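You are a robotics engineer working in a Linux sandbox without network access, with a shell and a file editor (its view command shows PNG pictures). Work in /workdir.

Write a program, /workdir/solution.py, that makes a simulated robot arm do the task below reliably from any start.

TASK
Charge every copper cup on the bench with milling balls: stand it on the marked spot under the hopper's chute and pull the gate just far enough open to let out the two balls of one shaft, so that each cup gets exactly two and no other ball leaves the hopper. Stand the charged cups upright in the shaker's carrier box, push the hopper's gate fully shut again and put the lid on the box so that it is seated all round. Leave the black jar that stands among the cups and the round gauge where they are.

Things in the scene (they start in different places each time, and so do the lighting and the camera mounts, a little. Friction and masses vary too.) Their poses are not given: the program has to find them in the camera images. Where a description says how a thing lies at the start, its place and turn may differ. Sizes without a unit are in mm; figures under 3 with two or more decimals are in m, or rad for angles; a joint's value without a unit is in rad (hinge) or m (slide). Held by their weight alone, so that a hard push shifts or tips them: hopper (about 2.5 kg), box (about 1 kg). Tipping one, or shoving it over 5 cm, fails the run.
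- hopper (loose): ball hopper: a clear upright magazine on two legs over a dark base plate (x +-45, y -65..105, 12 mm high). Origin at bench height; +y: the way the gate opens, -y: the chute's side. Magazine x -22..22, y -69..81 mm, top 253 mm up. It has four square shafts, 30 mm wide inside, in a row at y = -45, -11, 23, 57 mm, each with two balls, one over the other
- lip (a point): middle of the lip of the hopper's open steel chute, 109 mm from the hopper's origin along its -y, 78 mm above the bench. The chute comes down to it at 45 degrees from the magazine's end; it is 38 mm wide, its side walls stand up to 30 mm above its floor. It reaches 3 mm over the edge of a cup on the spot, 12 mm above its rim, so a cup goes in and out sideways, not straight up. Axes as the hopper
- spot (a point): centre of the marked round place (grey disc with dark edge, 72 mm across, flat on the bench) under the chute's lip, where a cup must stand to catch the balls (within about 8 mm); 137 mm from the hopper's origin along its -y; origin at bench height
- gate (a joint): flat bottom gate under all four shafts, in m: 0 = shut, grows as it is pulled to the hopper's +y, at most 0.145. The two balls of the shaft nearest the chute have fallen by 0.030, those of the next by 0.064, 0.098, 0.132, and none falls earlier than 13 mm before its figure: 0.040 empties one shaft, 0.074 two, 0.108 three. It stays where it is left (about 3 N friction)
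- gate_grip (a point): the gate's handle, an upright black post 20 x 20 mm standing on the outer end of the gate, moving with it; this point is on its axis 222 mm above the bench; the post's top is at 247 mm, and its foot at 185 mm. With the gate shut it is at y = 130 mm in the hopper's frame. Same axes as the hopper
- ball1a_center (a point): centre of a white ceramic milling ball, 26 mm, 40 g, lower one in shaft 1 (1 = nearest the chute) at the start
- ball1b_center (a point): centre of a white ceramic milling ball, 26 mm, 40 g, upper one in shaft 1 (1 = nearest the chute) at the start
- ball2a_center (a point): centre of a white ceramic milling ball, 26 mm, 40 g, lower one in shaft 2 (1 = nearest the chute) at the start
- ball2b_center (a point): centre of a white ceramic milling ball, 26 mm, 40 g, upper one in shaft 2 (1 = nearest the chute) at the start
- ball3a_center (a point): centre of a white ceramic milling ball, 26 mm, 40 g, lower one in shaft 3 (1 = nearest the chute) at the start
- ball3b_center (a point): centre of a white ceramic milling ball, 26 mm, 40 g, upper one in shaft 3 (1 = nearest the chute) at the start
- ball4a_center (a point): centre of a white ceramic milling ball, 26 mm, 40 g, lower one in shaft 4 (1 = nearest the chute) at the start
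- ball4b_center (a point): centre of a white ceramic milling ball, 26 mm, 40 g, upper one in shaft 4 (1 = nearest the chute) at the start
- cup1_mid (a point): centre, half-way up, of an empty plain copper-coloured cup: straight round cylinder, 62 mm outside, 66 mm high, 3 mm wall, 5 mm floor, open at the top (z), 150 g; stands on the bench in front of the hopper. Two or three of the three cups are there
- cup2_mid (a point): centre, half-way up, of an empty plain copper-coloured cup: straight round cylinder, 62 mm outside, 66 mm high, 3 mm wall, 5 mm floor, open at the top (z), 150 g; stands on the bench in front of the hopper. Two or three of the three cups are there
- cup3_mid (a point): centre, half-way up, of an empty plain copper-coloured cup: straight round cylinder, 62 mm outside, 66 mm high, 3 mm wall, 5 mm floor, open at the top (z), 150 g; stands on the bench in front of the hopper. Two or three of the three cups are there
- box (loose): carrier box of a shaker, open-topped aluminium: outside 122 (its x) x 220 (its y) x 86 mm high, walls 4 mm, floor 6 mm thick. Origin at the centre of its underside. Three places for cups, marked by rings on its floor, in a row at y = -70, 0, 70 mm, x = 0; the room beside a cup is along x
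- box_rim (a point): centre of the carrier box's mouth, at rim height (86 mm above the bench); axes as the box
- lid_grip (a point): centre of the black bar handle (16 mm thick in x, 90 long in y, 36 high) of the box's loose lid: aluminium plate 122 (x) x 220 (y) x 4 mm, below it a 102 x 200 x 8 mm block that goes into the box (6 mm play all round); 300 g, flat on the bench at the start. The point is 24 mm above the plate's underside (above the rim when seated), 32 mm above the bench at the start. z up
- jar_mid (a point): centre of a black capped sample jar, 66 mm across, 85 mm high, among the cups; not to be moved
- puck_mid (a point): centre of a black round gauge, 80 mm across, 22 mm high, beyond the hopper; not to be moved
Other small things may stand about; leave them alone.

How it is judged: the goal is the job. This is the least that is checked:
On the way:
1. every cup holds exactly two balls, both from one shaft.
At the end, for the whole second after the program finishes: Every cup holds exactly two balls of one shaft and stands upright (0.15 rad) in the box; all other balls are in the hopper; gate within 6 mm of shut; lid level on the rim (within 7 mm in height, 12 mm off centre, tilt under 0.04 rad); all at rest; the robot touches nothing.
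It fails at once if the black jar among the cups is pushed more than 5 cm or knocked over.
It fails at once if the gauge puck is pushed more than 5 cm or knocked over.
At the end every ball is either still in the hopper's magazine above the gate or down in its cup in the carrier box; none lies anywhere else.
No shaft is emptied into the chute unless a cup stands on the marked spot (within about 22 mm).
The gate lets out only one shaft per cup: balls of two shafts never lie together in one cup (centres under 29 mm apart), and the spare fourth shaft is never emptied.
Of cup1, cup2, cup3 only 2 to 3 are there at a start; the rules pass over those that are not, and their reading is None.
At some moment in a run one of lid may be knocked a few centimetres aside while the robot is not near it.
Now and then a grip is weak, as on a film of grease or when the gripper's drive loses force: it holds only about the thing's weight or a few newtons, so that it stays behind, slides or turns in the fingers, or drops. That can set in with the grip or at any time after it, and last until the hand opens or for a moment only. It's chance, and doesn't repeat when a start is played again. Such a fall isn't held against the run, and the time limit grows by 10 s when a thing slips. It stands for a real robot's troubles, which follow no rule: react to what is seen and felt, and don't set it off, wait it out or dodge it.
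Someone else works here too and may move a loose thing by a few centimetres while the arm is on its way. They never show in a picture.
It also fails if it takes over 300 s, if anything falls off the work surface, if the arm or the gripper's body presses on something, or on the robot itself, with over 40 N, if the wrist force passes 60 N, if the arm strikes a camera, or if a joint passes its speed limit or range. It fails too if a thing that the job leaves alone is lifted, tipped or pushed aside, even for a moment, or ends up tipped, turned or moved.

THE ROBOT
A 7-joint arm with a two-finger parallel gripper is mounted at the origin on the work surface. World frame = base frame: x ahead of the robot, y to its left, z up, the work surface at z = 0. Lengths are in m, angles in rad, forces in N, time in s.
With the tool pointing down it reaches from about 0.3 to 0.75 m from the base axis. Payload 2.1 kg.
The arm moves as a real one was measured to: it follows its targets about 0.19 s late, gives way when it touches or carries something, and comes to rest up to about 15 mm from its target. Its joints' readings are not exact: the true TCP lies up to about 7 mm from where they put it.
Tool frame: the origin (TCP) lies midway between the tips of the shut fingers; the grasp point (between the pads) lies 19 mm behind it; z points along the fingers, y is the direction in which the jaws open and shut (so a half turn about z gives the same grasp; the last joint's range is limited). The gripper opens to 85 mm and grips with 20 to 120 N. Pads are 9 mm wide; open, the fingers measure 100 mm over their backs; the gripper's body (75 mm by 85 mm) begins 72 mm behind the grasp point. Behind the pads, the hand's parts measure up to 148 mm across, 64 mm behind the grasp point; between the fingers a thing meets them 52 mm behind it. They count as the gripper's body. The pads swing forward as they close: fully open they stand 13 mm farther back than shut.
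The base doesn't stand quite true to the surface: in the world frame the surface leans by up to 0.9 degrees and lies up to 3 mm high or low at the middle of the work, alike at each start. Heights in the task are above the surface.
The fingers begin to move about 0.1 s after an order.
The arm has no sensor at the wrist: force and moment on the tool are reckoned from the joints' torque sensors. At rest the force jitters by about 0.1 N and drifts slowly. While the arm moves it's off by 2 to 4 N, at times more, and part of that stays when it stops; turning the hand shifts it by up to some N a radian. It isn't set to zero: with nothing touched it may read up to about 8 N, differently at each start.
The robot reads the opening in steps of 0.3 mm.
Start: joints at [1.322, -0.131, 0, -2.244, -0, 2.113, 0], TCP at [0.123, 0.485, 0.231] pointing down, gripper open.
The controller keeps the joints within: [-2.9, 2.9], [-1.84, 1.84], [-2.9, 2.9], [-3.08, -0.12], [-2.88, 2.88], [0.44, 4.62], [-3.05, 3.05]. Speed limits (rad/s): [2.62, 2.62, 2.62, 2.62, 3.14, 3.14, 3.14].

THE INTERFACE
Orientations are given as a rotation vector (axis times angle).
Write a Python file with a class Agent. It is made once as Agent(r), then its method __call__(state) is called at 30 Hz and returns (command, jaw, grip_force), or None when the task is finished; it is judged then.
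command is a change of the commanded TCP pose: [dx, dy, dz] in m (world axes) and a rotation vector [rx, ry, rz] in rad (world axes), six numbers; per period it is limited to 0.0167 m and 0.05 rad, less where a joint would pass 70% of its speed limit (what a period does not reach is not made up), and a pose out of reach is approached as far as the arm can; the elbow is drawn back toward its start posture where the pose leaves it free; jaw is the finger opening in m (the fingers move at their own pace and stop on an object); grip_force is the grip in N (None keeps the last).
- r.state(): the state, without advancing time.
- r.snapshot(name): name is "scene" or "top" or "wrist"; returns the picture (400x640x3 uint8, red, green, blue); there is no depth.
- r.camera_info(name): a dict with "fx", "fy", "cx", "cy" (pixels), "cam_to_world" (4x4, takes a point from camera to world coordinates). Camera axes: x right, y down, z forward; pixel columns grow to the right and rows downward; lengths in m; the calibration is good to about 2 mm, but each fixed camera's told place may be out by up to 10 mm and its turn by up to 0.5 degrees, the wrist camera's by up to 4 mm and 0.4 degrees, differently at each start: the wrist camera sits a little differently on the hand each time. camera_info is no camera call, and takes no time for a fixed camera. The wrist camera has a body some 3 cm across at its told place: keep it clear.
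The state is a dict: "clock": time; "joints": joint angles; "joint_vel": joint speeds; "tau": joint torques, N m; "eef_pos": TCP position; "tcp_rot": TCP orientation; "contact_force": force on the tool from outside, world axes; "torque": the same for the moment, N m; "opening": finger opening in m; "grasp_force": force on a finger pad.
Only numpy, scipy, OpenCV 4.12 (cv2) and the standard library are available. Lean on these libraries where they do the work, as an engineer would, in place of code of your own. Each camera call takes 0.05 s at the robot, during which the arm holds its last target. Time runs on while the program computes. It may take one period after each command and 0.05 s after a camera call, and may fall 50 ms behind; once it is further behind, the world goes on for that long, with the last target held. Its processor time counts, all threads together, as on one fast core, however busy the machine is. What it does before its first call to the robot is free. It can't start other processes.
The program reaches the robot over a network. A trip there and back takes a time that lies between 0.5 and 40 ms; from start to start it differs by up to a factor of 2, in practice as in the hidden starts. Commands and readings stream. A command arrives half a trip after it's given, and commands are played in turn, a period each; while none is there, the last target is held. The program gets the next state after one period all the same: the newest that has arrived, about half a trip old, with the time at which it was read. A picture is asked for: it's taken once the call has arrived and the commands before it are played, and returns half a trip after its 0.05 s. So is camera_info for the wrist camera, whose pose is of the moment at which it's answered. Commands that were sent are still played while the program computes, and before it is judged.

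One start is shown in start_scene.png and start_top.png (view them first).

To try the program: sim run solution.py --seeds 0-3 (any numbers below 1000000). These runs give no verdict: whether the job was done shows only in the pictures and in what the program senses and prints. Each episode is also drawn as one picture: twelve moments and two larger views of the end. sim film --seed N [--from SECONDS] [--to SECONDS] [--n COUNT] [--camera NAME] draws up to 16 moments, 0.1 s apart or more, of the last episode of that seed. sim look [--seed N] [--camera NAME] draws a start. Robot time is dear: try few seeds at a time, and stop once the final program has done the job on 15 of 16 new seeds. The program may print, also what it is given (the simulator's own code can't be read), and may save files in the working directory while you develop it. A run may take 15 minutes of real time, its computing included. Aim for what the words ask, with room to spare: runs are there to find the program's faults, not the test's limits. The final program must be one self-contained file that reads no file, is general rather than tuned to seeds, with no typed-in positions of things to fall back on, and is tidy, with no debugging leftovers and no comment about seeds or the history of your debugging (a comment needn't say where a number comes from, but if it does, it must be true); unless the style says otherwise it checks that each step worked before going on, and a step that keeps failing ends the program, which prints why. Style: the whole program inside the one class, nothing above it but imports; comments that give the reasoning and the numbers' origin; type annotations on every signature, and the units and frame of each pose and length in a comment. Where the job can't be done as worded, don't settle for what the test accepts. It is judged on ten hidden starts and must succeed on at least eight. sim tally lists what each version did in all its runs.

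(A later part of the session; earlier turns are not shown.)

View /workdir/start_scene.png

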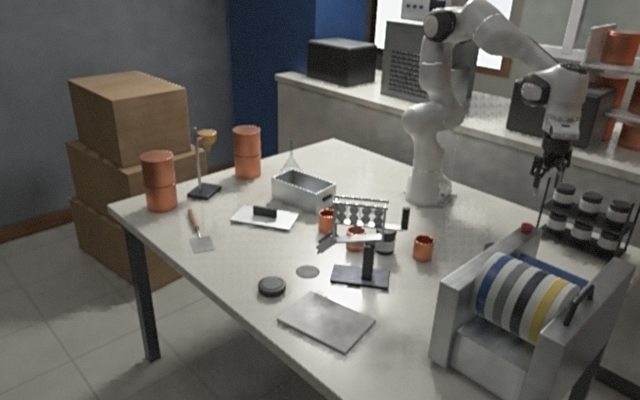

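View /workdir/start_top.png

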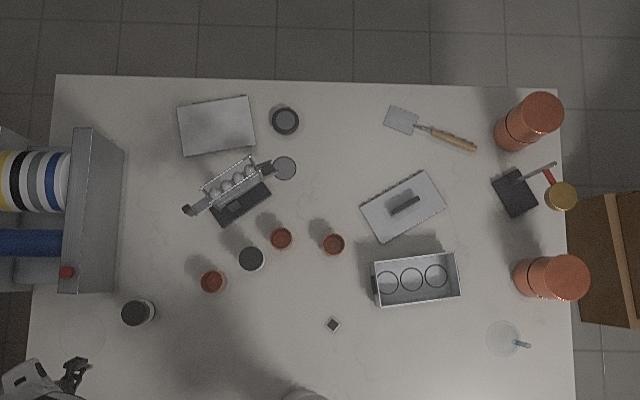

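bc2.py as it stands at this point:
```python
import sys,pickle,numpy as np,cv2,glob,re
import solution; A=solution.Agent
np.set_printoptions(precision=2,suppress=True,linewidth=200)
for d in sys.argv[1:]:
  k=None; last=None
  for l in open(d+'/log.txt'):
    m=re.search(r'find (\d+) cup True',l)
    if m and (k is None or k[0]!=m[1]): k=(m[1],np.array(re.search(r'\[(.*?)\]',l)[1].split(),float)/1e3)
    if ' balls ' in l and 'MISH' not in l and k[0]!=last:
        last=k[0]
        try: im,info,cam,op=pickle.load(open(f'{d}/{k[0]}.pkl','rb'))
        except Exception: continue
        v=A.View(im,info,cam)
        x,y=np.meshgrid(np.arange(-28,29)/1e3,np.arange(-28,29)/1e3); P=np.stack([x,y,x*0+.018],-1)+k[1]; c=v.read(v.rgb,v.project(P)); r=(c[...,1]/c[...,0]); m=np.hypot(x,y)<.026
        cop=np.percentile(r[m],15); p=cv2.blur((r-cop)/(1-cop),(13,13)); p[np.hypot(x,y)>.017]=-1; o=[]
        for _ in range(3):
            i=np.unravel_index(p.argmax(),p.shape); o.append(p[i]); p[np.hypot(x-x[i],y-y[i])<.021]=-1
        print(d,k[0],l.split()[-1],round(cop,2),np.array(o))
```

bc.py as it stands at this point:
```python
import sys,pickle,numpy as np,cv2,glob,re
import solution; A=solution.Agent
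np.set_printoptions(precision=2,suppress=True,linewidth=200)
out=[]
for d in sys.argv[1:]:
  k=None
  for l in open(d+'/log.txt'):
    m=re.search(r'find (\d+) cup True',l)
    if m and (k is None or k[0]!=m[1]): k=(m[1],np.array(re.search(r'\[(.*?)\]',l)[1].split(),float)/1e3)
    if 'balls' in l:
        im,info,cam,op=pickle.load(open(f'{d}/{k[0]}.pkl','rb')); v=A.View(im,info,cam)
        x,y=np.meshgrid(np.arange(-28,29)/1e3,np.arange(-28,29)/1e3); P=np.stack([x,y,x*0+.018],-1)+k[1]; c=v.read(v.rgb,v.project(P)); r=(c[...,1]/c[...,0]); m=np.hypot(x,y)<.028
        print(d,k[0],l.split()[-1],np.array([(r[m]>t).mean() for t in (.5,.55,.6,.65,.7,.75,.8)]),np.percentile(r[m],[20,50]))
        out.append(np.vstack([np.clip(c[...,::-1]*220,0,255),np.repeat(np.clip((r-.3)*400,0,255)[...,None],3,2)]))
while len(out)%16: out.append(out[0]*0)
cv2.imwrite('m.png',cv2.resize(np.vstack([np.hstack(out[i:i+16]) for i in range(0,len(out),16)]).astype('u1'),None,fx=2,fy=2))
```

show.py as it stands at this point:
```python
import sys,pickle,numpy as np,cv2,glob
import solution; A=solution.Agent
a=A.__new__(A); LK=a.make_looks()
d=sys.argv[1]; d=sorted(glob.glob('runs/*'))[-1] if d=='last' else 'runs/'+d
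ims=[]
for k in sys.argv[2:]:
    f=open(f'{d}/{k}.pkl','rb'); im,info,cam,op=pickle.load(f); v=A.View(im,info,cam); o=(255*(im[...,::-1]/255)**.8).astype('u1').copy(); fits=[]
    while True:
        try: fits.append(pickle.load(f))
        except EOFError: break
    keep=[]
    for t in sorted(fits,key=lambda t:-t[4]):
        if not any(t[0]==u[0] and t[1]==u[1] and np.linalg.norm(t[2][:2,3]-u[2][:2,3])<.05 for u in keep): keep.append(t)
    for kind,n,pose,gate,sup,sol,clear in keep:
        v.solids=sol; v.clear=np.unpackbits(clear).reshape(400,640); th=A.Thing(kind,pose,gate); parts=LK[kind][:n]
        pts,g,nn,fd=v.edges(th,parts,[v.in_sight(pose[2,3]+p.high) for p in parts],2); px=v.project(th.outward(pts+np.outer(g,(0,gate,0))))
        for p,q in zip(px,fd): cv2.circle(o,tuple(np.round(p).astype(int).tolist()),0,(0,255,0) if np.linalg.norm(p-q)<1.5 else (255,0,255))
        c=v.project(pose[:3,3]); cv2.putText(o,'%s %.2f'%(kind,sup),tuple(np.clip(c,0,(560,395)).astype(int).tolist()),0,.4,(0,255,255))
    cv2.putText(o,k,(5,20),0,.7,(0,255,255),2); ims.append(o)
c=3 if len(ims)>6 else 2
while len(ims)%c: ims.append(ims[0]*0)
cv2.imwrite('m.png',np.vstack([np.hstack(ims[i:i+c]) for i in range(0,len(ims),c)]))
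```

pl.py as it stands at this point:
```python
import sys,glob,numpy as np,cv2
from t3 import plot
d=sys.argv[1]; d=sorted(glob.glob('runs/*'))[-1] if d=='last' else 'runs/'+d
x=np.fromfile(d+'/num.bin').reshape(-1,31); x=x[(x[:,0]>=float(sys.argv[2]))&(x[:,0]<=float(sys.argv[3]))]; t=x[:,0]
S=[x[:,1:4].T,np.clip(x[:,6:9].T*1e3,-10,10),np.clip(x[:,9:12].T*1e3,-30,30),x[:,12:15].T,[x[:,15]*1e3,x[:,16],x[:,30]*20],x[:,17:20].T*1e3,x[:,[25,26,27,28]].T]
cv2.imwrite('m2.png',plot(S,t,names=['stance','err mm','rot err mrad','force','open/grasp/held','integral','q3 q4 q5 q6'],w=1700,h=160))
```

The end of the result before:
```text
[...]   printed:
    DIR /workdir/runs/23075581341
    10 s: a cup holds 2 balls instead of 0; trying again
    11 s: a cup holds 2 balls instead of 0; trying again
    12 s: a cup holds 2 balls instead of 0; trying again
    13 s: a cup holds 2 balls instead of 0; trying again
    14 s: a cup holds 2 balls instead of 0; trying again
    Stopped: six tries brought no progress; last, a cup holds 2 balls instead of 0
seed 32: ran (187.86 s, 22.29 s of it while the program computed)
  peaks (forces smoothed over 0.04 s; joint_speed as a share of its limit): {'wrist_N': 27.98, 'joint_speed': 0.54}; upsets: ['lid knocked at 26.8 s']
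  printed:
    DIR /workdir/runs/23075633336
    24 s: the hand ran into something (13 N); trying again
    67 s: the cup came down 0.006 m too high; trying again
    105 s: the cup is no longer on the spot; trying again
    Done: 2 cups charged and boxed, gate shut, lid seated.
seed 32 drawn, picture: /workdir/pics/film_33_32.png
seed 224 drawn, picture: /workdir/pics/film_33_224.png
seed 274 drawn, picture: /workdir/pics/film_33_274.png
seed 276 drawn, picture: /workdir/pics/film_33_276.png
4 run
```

```bash
cd /workdir && f() { awk -v a=$2 -v b=$3 '$1>a && $1<b' runs/$1/log.txt | cut -c1-185; echo; }; f 23075592355 4 32 | grep -v "find 3 .* d .*-2[0-9]\."; f 23075633336 13 115 | grep -v "lid True\|hold"; python3 bc2.py runs/23075581341; python3 bc.py runs/23075581341 >/dev/null; cp m.png a.png; python3 show.py 23075581341 5 7; cp m.png b.png; python3 pl.py 23075633336 20 30
```

View /workdir/b.png

View /workdir/pics/film_33_32.png

```text
4.7 VIEW 3 [0.448 0.099 0.36  0.    0.   ]
4.7   find 3 box True [ 330.6 -298.4    0.7] d [-9.4 37.6  0.7] yaw 1.0 g 0.0 sup 0.51 tilt 0.005
4.7   find 3 hopper True [520.   22.2   4.6] d [  3.  -19.8   4.6] yaw 16.2 g 1.5 sup 0.80 tilt 0.004
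4.7   find 3 cup True [430.5 -76.6   0.1] d [ -2.5 -13.6   0.1] yaw 0.0 g 0.0 sup 0.62 tilt 0.000
4.7   find 3 cup True [327.9 314.7  -1.1] d [11.9 -9.3 -1.1] yaw 0.0 g 0.0 sup 1.00 tilt 0.000
4.7   find 3 jar True [ 549.5 -169.7    0.8] d [  2.5 -19.7   0.8] yaw 0.0 g 0.0 sup 0.53 tilt 0.000
4.7   find 3 puck False [805. 105.   0.] d [0. 0. 0.] yaw 0.0 g 0.0 [0.0, 0.0]
4.7   find 3 box True [ 332.2 -347.1    3. ] d [-9.9  8.7  3. ] yaw 1.1 g 0.0 sup 0.83 tilt 0.005
4.7   find 3 hopper True [519.2  21.6   5. ] d [ 0.1 -0.6  5. ] yaw 16.1 g 1.7 sup 0.79 tilt 0.002
4.7   find 3 lid True [ 670.4 -244.1    1. ] d [-4.7 -5.4  1. ] yaw -53.2 g 0.0 sup 0.68 tilt 0.007
4.7   find 3 cup True [430.  -77.7  -0.9] d [-5.1  5.1 -0.9] yaw 0.0 g 0.0 sup 0.63 tilt 0.000
4.7   find 3 cup True [327.1 313.7  -0.2] d [ 9.   9.5 -0.2] yaw 0.0 g 0.0 sup 1.00 tilt 0.000
4.7   find 3 cup True [524.1 199.7  -0.6] d [-1.  -2.6 -0.6] yaw -0.0 g 0.0 sup 0.78 tilt 0.000
4.7   find 3 jar True [ 549.  -170.5    0.5] d [-0.1 -0.7  0.5] yaw 0.0 g 0.0 sup 0.53 tilt 0.000
4.7   find 3 jar False [273.1 421.2   0. ] d [0. 0. 0.] yaw 0.0 g 0.0 [0.0, 0.21]
4.7   find 3 puck False [807.1  85.2   0. ] d [0. 0. 0.] yaw 0.0 g 0.0 [0.0, 0.01]
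4.7 VIEW 4 [0.448 0.099 0.36  0.    0.   ]
4.7   find 4 lid True [ 675.3 -241.5    1.5] d [4.9 2.7 0.4] yaw -53.4 g 0.0 sup 0.88 tilt 0.000
4.7   find 4 cup True [434.7 -83.   -0.1] d [ 4.6 -5.3  0.9] yaw 0.0 g 0.0 sup 1.00 tilt 0.000
4.7   find 4 cup False [327.1 313.7  -0.2] d [0. 0. 0.] yaw 0.0 g 0.0 [0.0, 0.0]
4.7   find 4 cup False [524.1 199.7  -0.6] d [0. 0. 0.] yaw -0.0 g 0.0 [0.0, 0.0]
4.7 STEP fetch
10.4 VIEW 5 [ 0.433 -0.089  0.105 -1.29   0.26 ]
10.4   find 5 cup True [432.7 -66.8  -3.5] d [ 2.7 10.9 -2.5] yaw 0.0 g 0.0 sup 1.00 tilt 0.000
10.4   find 5 hopper True [519.7  31.4   0.2] d [ 0.5  9.8 -4.8] yaw 16.1 g 1.7 sup 0.78 tilt 0.007
10.4   balls 0
12.3 close [ 0.431 -0.06   0.03  -1.29   0.26 ] [ 0.5 -0.4 -0.2]
12.8 closed 0.060879 50.60758043129454
12.9 VIEW 6 [ 0.431 -0.06   0.03  -1.29   0.26 ]
12.9   hold [ -0.    0.1 -21.6] sup 1.00 tilt [0.    0.001]
14.0 VIEW 7 [ 0.431 -0.06   0.05  -1.29   0.26 ]
14.0   hold [  0.    0.1 -21.5] sup 1.00 tilt [0.006 0.004]
17.0 VIEW 8 [ 0.669 -0.136  0.079 -1.289  0.26 ]
17.0   hold [  0.    0.1 -21.4] sup 1.00 tilt [0.008 0.007]
17.0   find 8 hopper True [522.9  35.7   0.3] d [3.2 4.3 0.1] yaw 16.4 g 1.7 sup 0.96 tilt 0.020
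17.0   find 8 jar True [ 554.6 -154.    -0. ] d [ 4.9  6.7 -0. ] yaw 0.0 g 0.0 sup 0.47 tilt 0.000
17.0 PUT [ 0.566 -0.085  0.035 -1.284  0.26 ] 0.085 [[0.005, -0.018, 0.072]] [[0.0, 0.0, 0.004], [0.03, -0.003, 0.004], [0.03, -0.003, 0.02]] 0.0066
21.2 touch -4.3 xyerr [ 0.1 -0.1]
22.5 VIEW 9 [ 0.571 -0.103  0.103 -1.284  0.26 ]
22.5   find 9 cup True [563.8 -91.3  -4.7] d [-3.3 -0.7 -0.8] yaw 0.7 g 0.0 sup 0.86 tilt 0.000
22.5   find 9 hopper True [518.9  32.7  -1.1] d [-4.  -3.  -1.4] yaw 16.4 g 1.7 sup 0.92 tilt 0.002
22.5   find 9 jar True [ 551.5 -156.7    0.3] d [-2.  -0.5  0.3] yaw -0.0 g 0.0 sup 1.00 tilt 0.000
22.5 VIEW 10 [ 0.571 -0.103  0.103 -1.284  0.26 ]
22.5   find 10 lid False [ 670.4 -244.1    1. ] d [0. 0. 0.] yaw -53.2 g 0.0 [0.26, 0.35]
22.5   find 10 cup True [320.  307.2   0.1] d [-7.1 -6.5  0.3] yaw 0.0 g 0.0 sup 0.75 tilt 0.000
22.5   find 10 cup True [521.5 197.7  -0.9] d [-2.6 -2.  -0.3] yaw -0.0 g 0.0 sup 0.61 tilt 0.000
22.5 STEP charge
26.5 VIEW 11 [0.482 0.159 0.283 0.287 0.   ]
26.5   find 11 hopper True [519.7  26.    4.6] d [ 0.8 -6.7  5.8] yaw 16.1 g 1.7 sup 0.81 tilt 0.006
26.5   gate 1.6 [0.0, 0.16, 0.08, 0.0, 0.66, 0.69, 0.64, 0.0, 0.24, 0.39, 0.24]
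28.0 close [0.483 0.152 0.221 0.28  0.   ] [-1.  -0.2  0.3]
28.5 closed 0.019110000000000002 22.525691092014313
28.5 VIEW 12 [0.483 0.152 0.221 0.28  0.   ]
28.5   find 12 cup False [563.8 -91.3  -4.7] d [0. 0. 0.] yaw 0.7 g 0.0 [0.07, 0.1]
28.5   find 12 hopper True [521.5  13.1   4.1] d [  1.8 -12.9  -0.7] yaw 16.7 g 1.6 sup 0.63 tilt 0.000
29.8 MISHAP the cup is no longer on the spot
29.8 VIEW 13 [0.484 0.139 0.288 0.291 0.   ]
29.8   find 13 lid True [ 629.1 -289.7   -0.5] d [-41.3 -45.6  -1.5] yaw -53.1 g 0.0 sup 0.92 tilt 0.000
29.8   find 13 cup False [563.8 -91.3  -4.7] d [0. 0. 0.] yaw 0.7 g 0.0 [0.08, 0.05]
29.8   find 13 cup False [327.1 313.7  -0.2] d [0. 0. 0.] yaw 0.0 g 0.0 [0.0, 0.0]
29.8   find 13 cup False [524.1 199.7  -0.6] d [0. 0. 0.] yaw -0.0 g 0.0 [0.0, 0.0]
29.8 STEP fetch

15.8 VIEW 8 [ 0.366 -0.078  0.082 -1.582  0.26 ]
15.8   find 8 hopper True [452.3 125.6  -3.2] d [-3.2  3.9 -5.7] yaw 0.1 g -2.4 sup 0.90 tilt 0.004
15.8   find 8 box False [ 365.6 -260.8   -3.1] d [0. 0. 0.] yaw -0.1 g 0.0 [0.0, 0.0]
15.8   find 8 jar True [451.9 -70.4  -1.4] d [-0.6  4.9 -1.4] yaw -0.0 g 0.0 sup 0.58 tilt 0.000
15.8 PUT [ 0.456  0.     0.031 -1.569  0.26 ] 0.085 [[0.0, -0.019, 0.072]] [[0.0, 0.0, 0.004], [0.028, -0.011, 0.004], [0.028, -0.011, 0.02]] 0.0072
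23.4 touch 7.9 xyerr [ 3.3 -0.2]
23.5 VIEW 9 [ 0.456  0.     0.039 -1.569  0.26 ]
24.0 MISHAP the hand ran into something (13 N)
24.0 VIEW 10 [ 0.456  0.     0.039 -1.569  0.26 ]
24.0   find 10 cup False [460.7  -1.6  -2.8] d [0. 0. 0.] yaw -29.2 g 0.0 [0.0, 0.01]
24.0   find 10 cup True [552.2 184.2   0.1] d [-10.4   2.7   0.6] yaw -0.0 g 0.0 sup 0.84 tilt 0.000
24.0 STEP fetch
28.3 VIEW 11 [ 0.464 -0.013  0.103 -1.307  0.26 ]
28.3   find 11 cup True [447.6 -24.7  -1. ] d [-13.1 -23.1   1.8] yaw -29.2 g 0.0 sup 0.79 tilt 0.000
28.3   find 11 hopper True [449.2 128.   -5.7] d [-3.   2.4 -2.5] yaw 0.1 g -2.4 sup 0.84 tilt 0.001
28.3   find 11 jar False [451.  -71.4   0. ] d [0. 0. 0.] yaw 0.0 g 0.0 [0.06, 0.19]
29.6 VIEW 12 [ 0.451 -0.036  0.105 -1.307  0.26 ]
29.6   find 12 cup True [447.7 -25.   -1.6] d [ 0.1 -0.3 -0.6] yaw -29.2 g 0.0 sup 1.00 tilt 0.000
29.6   find 12 hopper True [449.8 127.7  -6.7] d [ 0.6 -0.3 -1. ] yaw 0.1 g -2.4 sup 0.95 tilt 0.005
29.6   find 12 jar False [451.  -71.4   0. ] d [0. 0. 0.] yaw 0.0 g 0.0 [0.02, 0.06]
29.6   balls 0
31.3 close [ 0.446 -0.018  0.032 -1.307  0.26 ] [-1.  -0.6  0.1]
31.8 closed 0.058695000000000004 50.71984580687854
31.9 VIEW 13 [ 0.446 -0.018  0.032 -1.307  0.26 ]
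32.8 VIEW 14 [ 0.446 -0.018  0.052 -1.307  0.26 ]
35.1 VIEW 15 [ 0.363 -0.072  0.073 -1.57   0.26 ]
35.1   find 15 hopper True [452.6 127.4  -1.7] d [ 2.7 -0.3  5. ] yaw -0.9 g -2.4 sup 0.95 tilt 0.003
35.1   find 15 box False [ 365.6 -260.8   -3.1] d [0. 0. 0.] yaw -0.1 g 0.0 [0.0, 0.0]
35.1   find 15 jar False [448.4 -69.3   0. ] d [0. 0. 0.] yaw 0.0 g 0.0 [0.07, 0.03]
35.1 PUT [ 0.454  0.003  0.033 -1.587  0.26 ] 0.085 [[-0.0, -0.019, 0.072]] [[0.0, 0.0, 0.004], [0.028, -0.011, 0.004], [0.028, -0.011, 0.02]] 0.0074
39.9 touch -0.2 xyerr [1.1 0.2]
41.1 VIEW 16 [ 0.453 -0.017  0.105 -1.587  0.26 ]
41.1   find 16 cup True [450.9  -3.1  -3.2] d [-3.8 -0.6 -1.4] yaw -45.3 g 0.0 sup 1.00 tilt 0.000
41.1   find 16 hopper True [449.2 126.7   4.2] d [-3.4 -0.8  5.8] yaw -0.9 g -2.4 sup 0.93 tilt 0.002
41.1   find 16 jar False [448.8 -69.5   0. ] d [0. 0. 0.] yaw 0.0 g 0.0 [0.06, 0.02]
41.1 VIEW 17 [ 0.453 -0.017  0.105 -1.587  0.26 ]
41.1   find 17 cup True [552.4 184.    0.1] d [-10.2   2.5   0.6] yaw -0.0 g 0.0 sup 0.80 tilt 0.000
41.1 STEP charge
45.3 VIEW 18 [ 0.451  0.254  0.288 -0.015  0.   ]
45.3   find 18 hopper True [446.9 123.9   5. ] d [-2.3 -2.8  0.8] yaw -1.5 g -0.4 sup 0.83 tilt 0.011
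45.3   gate -0.5 [0.0, 0.0, 0.0, 0.0, 0.05, 0.78, 0.19, 0.0, 0.0, 0.0, 0.0]
47.2 close [ 0.45   0.253  0.221 -0.026  0.   ] [-1.  -0.9  0.4]
47.7 closed 0.019110000000000002 23.31173300743103
47.7 VIEW 19 [ 0.45   0.253  0.221 -0.026  0.   ]
47.7   find 19 cup False [450.9  -3.1  -3.2] d [0. 0. 0.] yaw -45.3 g 0.0 [0.26, 0.2]
47.7   find 19 hopper True [446.9 123.5   8.4] d [ 0.1 -0.4  3.4] yaw 0.7 g 0.4 sup 0.74 tilt 0.000
50.7 VIEW 20 [ 0.451  0.297  0.289 -0.026  0.   ]
50.7   find 20 hopper True [444.  121.2   6.7] d [-2.8 -2.7  1.7] yaw -1.8 g 42.4 sup 0.84 tilt 0.012
50.7   gate 43.0 [0.0, 0.0, 0.05, 0.0, 0.79, 0.86, 0.92, 0.0, 0.01, 0.01, 0.0]
50.7 VIEW 21 [ 0.451  0.297  0.289 -0.026  0.   ]
50.7   find 21 cup False [450.5 -16.1  -3.2] d [0. 0. 0.] yaw -45.3 g 0.0 [0.29, 0.29]
50.7   find 21 cup True [552.2 184.3   0.1] d [-10.4   2.7   0.6] yaw -0.0 g 0.0 sup 0.80 tilt 0.000
50.7 STEP stow
55.4 VIEW 22 [ 0.45  -0.028  0.102 -1.602  0.26 ]
55.4   find 22 cup True [454.  -11.7  -1.6] d [3.5 4.4 1.6] yaw -45.3 g 0.0 sup 1.00 tilt 0.000
55.4   find 22 hopper False [444.  121.2   6.7] d [0. 0. 0.] yaw -1.8 g 43.0 [0.15, 0.28]
55.4   find 22 jar False [448.8 -69.5   0. ] d [0. 0. 0.] yaw 0.0 g 0.0 [0.05, 0.06]
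55.4   balls 2
57.2 close [ 0.454 -0.004  0.032 -1.602  0.26 ] [-1.4 -0.8 -0. ]
57.7 closed 0.060879 51.60388153824897
57.9 VIEW 23 [ 0.454 -0.004  0.032 -1.602  0.26 ]
58.8 VIEW 24 [ 0.454 -0.004  0.052 -1.602  0.26 ]
61.6 VIEW 25 [ 0.366 -0.284  0.143 -1.573  0.26 ]
61.6   find 25 box True [ 369.6 -262.   -11.5] d [ 4.  -1.2 -8.5] yaw 0.6 g 0.0 sup 0.88 tilt 0.006
64.9 PUT [ 0.37  -0.327  0.03  -1.56   0.26 ] 0.073 [[0.0, -0.019, 0.072]] [[0.0, 0.0, 0.02]] 0.0029
66.4 touch 5.8 xyerr [ 1.  -0.9]
66.5 VIEW 26 [ 0.37  -0.327  0.035 -1.56   0.26 ]
67.3 MISHAP the cup came down 0.006 m too high
67.3 VIEW 27 [ 0.37  -0.327  0.05  -1.56   0.26 ]
67.3   find 27 cup True [552.3 184.    0.1] d [-10.2   2.5   0.6] yaw -0.0 g 0.0 sup 0.77 tilt 0.000
67.3 STEP stow
68.9 VIEW 28 [ 0.37  -0.285  0.135 -1.56   0.26 ]
68.9   find 28 box True [ 372.3 -261.3   -5.3] d [2.8 0.7 6.3] yaw 0.8 g 0.0 sup 0.89 tilt 0.023
71.6 PUT [ 0.373 -0.327  0.036 -1.557  0.26 ] 0.073 [[0.0, -0.019, 0.072]] [[0.0, 0.0, 0.02]] 0.003
73.5 touch -0.5 xyerr [ 0.1 -0. ]
74.7 VIEW 29 [ 0.374 -0.346  0.108 -1.557  0.26 ]
74.7   find 29 box True [ 371.7 -258.2   -6.2] d [-0.7  3.2 -1. ] yaw 1.0 g 0.0 sup 0.89 tilt 0.031
74.7   find 29 cup True [ 370.3 -330.9    0.4] d [-3.1  2.7  0.1] yaw -42.6 g 0.0 sup 0.74 tilt 0.000
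74.7   balls 2
74.7 VIEW 30 [ 0.374 -0.346  0.108 -1.557  0.26 ]
74.7   find 30 cup True [551.9 184.4   0.1] d [-10.6   2.9   0.6] yaw -0.0 g 0.0 sup 0.72 tilt 0.000
74.7 STEP fetch
79.8 VIEW 31 [ 0.568  0.171  0.105 -1.078  0.26 ]
79.8   find 31 cup True [556.  187.5  -0.3] d [-6.6  6.   0.2] yaw -0.0 g 0.0 sup 1.00 tilt 0.000
79.8   find 31 hopper False [444.  121.2   6.7] d [0. 0. 0.] yaw -1.8 g 43.0 [0.32, 0.35]
82.0 VIEW 32 [ 0.564  0.179  0.105 -0.816  0.26 ]
82.0   find 32 cup True [555.4 187.1  -0.6] d [-0.6 -0.4 -0.3] yaw -0.0 g 0.0 sup 1.00 tilt 0.000
82.0   find 32 hopper False [444.  121.2   6.7] d [0. 0. 0.] yaw -1.8 g 43.0 [0.3, 0.31]
82.0   balls 0
84.1 close [ 0.55   0.192  0.033 -0.816  0.26 ] [ 0.1 -1.   0.4]
84.6 closed 0.058968000000000007 52.300959942767804
84.7 VIEW 33 [ 0.55   0.192  0.033 -0.816  0.26 ]
85.7 VIEW 34 [ 0.55   0.192  0.053 -0.816  0.26 ]
89.1 VIEW 35 [ 0.349 -0.074  0.086 -1.34   0.26 ]
89.1   find 35 hopper True [462.4 125.3   0.8] d [18.5  4.1 -6. ] yaw -1.7 g 43.0 sup 1.00 tilt 0.002
89.1   find 35 box False [ 371.7 -258.2   -6.2] d [0. 0. 0.] yaw 1.0 g 0.0 [0.0, 0.0]
89.1   find 35 jar False [438.1 -75.7   0. ] d [0. 0. 0.] yaw 0.0 g 0.0 [0.04, 0.0]
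89.1 PUT [ 0.463 -0.003  0.034 -1.6    0.26 ] 0.085 [[-0.001, -0.019, 0.072]] [[0.0, 0.0, 0.004], [0.028, -0.012, 0.004], [0.028, -0.012, 0.02]] 0.0107
94.8 touch -3.0 xyerr [0.1 0.6]
96.1 VIEW 36 [ 0.463 -0.023  0.104 -1.6    0.26 ]
96.1   find 36 cup True [459.9 -11.4  -3.9] d [-3.2 -2.  -1.8] yaw -44.9 g 0.0 sup 1.00 tilt 0.000
96.1   find 36 hopper True [452.5 127.2   1. ] d [-9.9  1.9  0.2] yaw -1.7 g 43.0 sup 0.43 tilt 0.000
96.1   find 36 jar False [438.1 -75.7   0. ] d [0. 0. 0.] yaw 0.0 g 0.0 [0.05, 0.17]
96.1 VIEW 37 [ 0.463 -0.023  0.104 -1.6    0.26 ]
96.1 STEP charge
100.1 VIEW 38 [ 0.457  0.3    0.285 -0.029  0.   ]
100.1   find 38 hopper True [446.  122.6  12. ] d [-6.5 -4.6 11. ] yaw 0.2 g 43.2 sup 0.81 tilt 0.015
100.1   gate 43.2 [0.0, 0.0, 0.0, 0.0, 0.71, 0.68, 0.24, 0.03, 0.01, 0.01, 0.0]
101.4 VIEW 39 [0.445 0.296 0.296 0.003 0.   ]
101.4   find 39 hopper True [445.9 122.1   9.5] d [-0.  -0.5 -2.6] yaw 0.1 g 43.1 sup 0.79 tilt 0.014
101.4   gate 43.5 [0.0, 0.05, 0.05, 0.0, 0.78, 0.78, 0.92, 0.03, 0.0, 0.01, 0.0]
103.0 close [0.446 0.296 0.226 0.001 0.   ] [-1.   0.1  0.7]
103.5 closed 0.019110000000000002 21.98085844516754
103.5 VIEW 40 [0.446 0.296 0.226 0.001 0.   ]
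103.5   find 40 cup True [464.2 -18.8  -0.1] d [ 4.3 -7.4  3.8] yaw -44.9 g 0.0 sup 0.47 tilt 0.000
103.5   find 40 hopper True [447.2 123.9   9.9] d [1.5 1.7 0.4] yaw 0.7 g 43.5 sup 0.57 tilt 0.000
104.8 MISHAP the cup is no longer on the spot
104.8 VIEW 41 [0.445 0.297 0.294 0.012 0.   ]
104.8   find 41 cup True [463.3 -17.3  -0.1] d [-0.9  1.4 -0. ] yaw -44.9 g 0.0 sup 0.45 tilt 0.000
104.8 STEP fetch
111.1 VIEW 42 [ 0.46  -0.033  0.105  1.321 -0.26 ]
111.1   find 42 cup True [461.9 -12.7  -1. ] d [-2.3  6.1 -1. ] yaw -44.9 g 0.0 sup 0.85 tilt 0.000
111.1   find 42 jar False [447.3 -73.1   0. ] d [0. 0. 0.] yaw 0.0 g 0.0 [0.02, 0.03]

runs/23075581341 5 2 0.49 [0.64 0.45 0.34]
runs/23075581341 7 2 0.5 [0.64 0.51 0.23]
runs/23075581341 9 2 0.51 [0.62 0.5  0.23]
runs/23075581341 11 2 0.51 [0.62 0.49 0.21]
runs/23075581341 13 2 0.5 [0.63 0.5  0.23]
runs/23075581341 15 2 0.5 [0.63 0.51 0.22]
```

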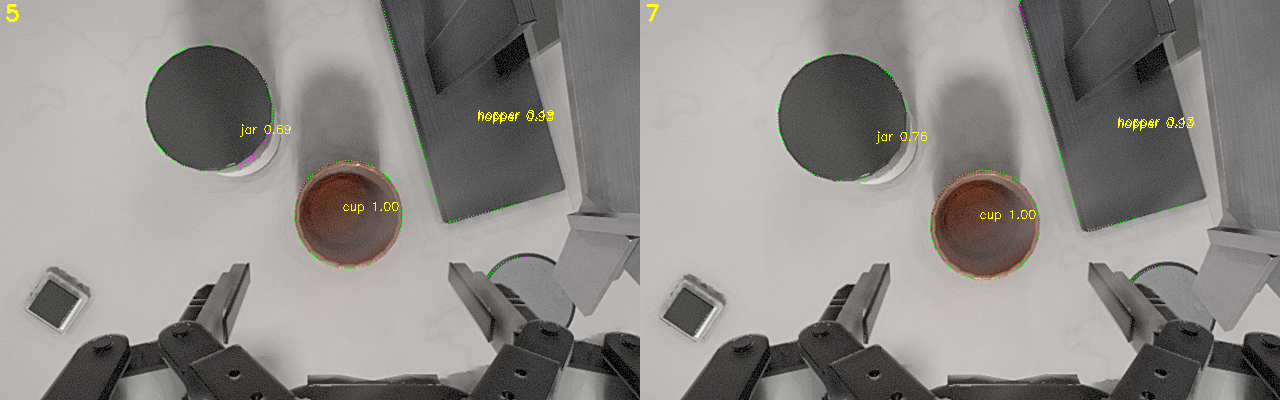

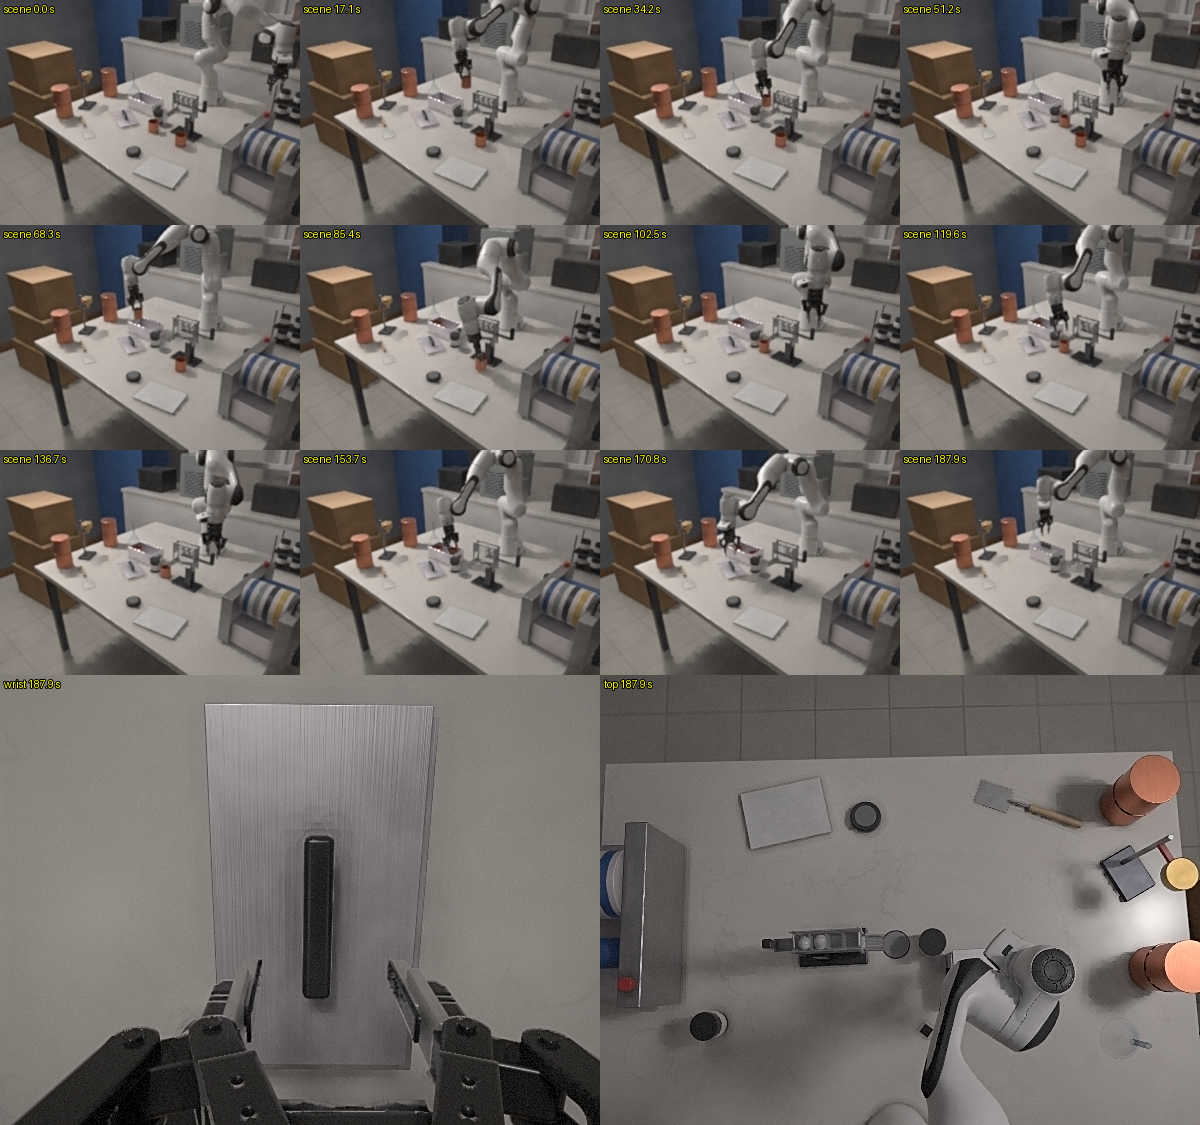

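```bash
cd /workdir && python3 show.py 23075592355 12 11 9 13; python3 - <<'E'
import cv2,numpy as np,pickle
m=cv2.imread('/workdir/m.png'); 
c=[cv2.resize((255*(pickle.load(open(f'/workdir/runs/{d}/{k}.pkl','rb'))[0][130:280,200:440,::-1]/255)**.7).astype('u1'),(640,400),interpolation=cv2.INTER_CUBIC) for d,k in (('23075592355',12),('23075633336',19))]
cv2.imwrite('/workdir/m.png',np.vstack([m,np.hstack(c)]))
E
sim film --seed 276 --from 26 --to 29 --n 4 --camera scene
```

View /workdir/m.png

```text
picture: /workdir/pics/part_1_276.png
```

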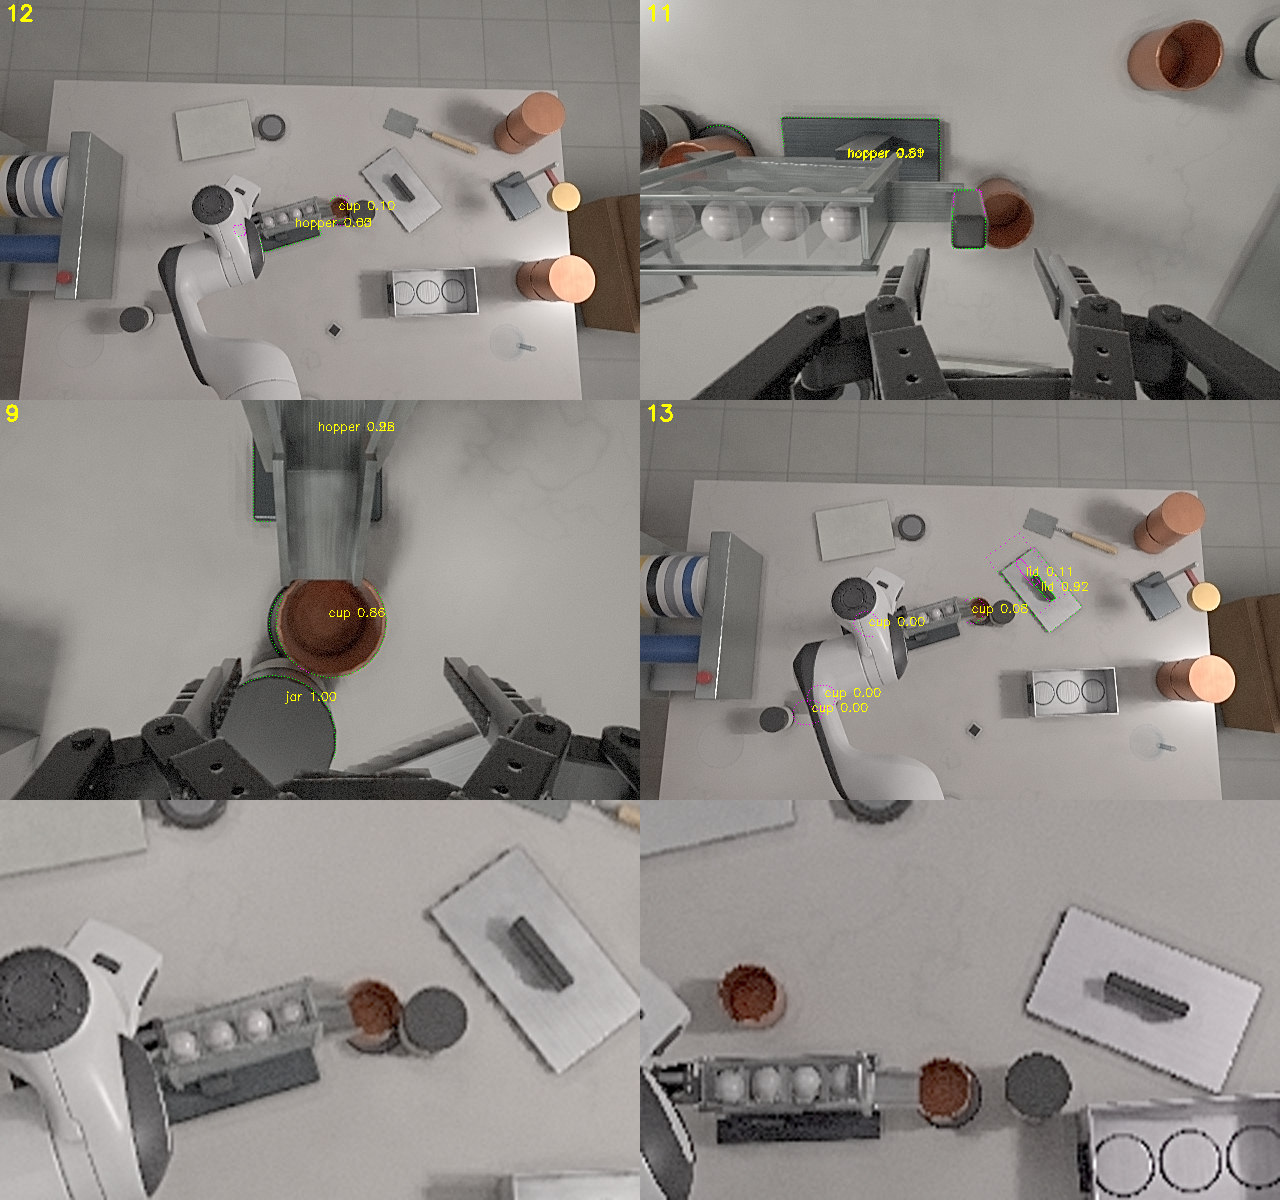

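```bash
cd /workdir && python3 show.py 23075633336 35 36 15 16 8 9; python3 pl.py 23075633336 86 97
```

View /workdir/m.png

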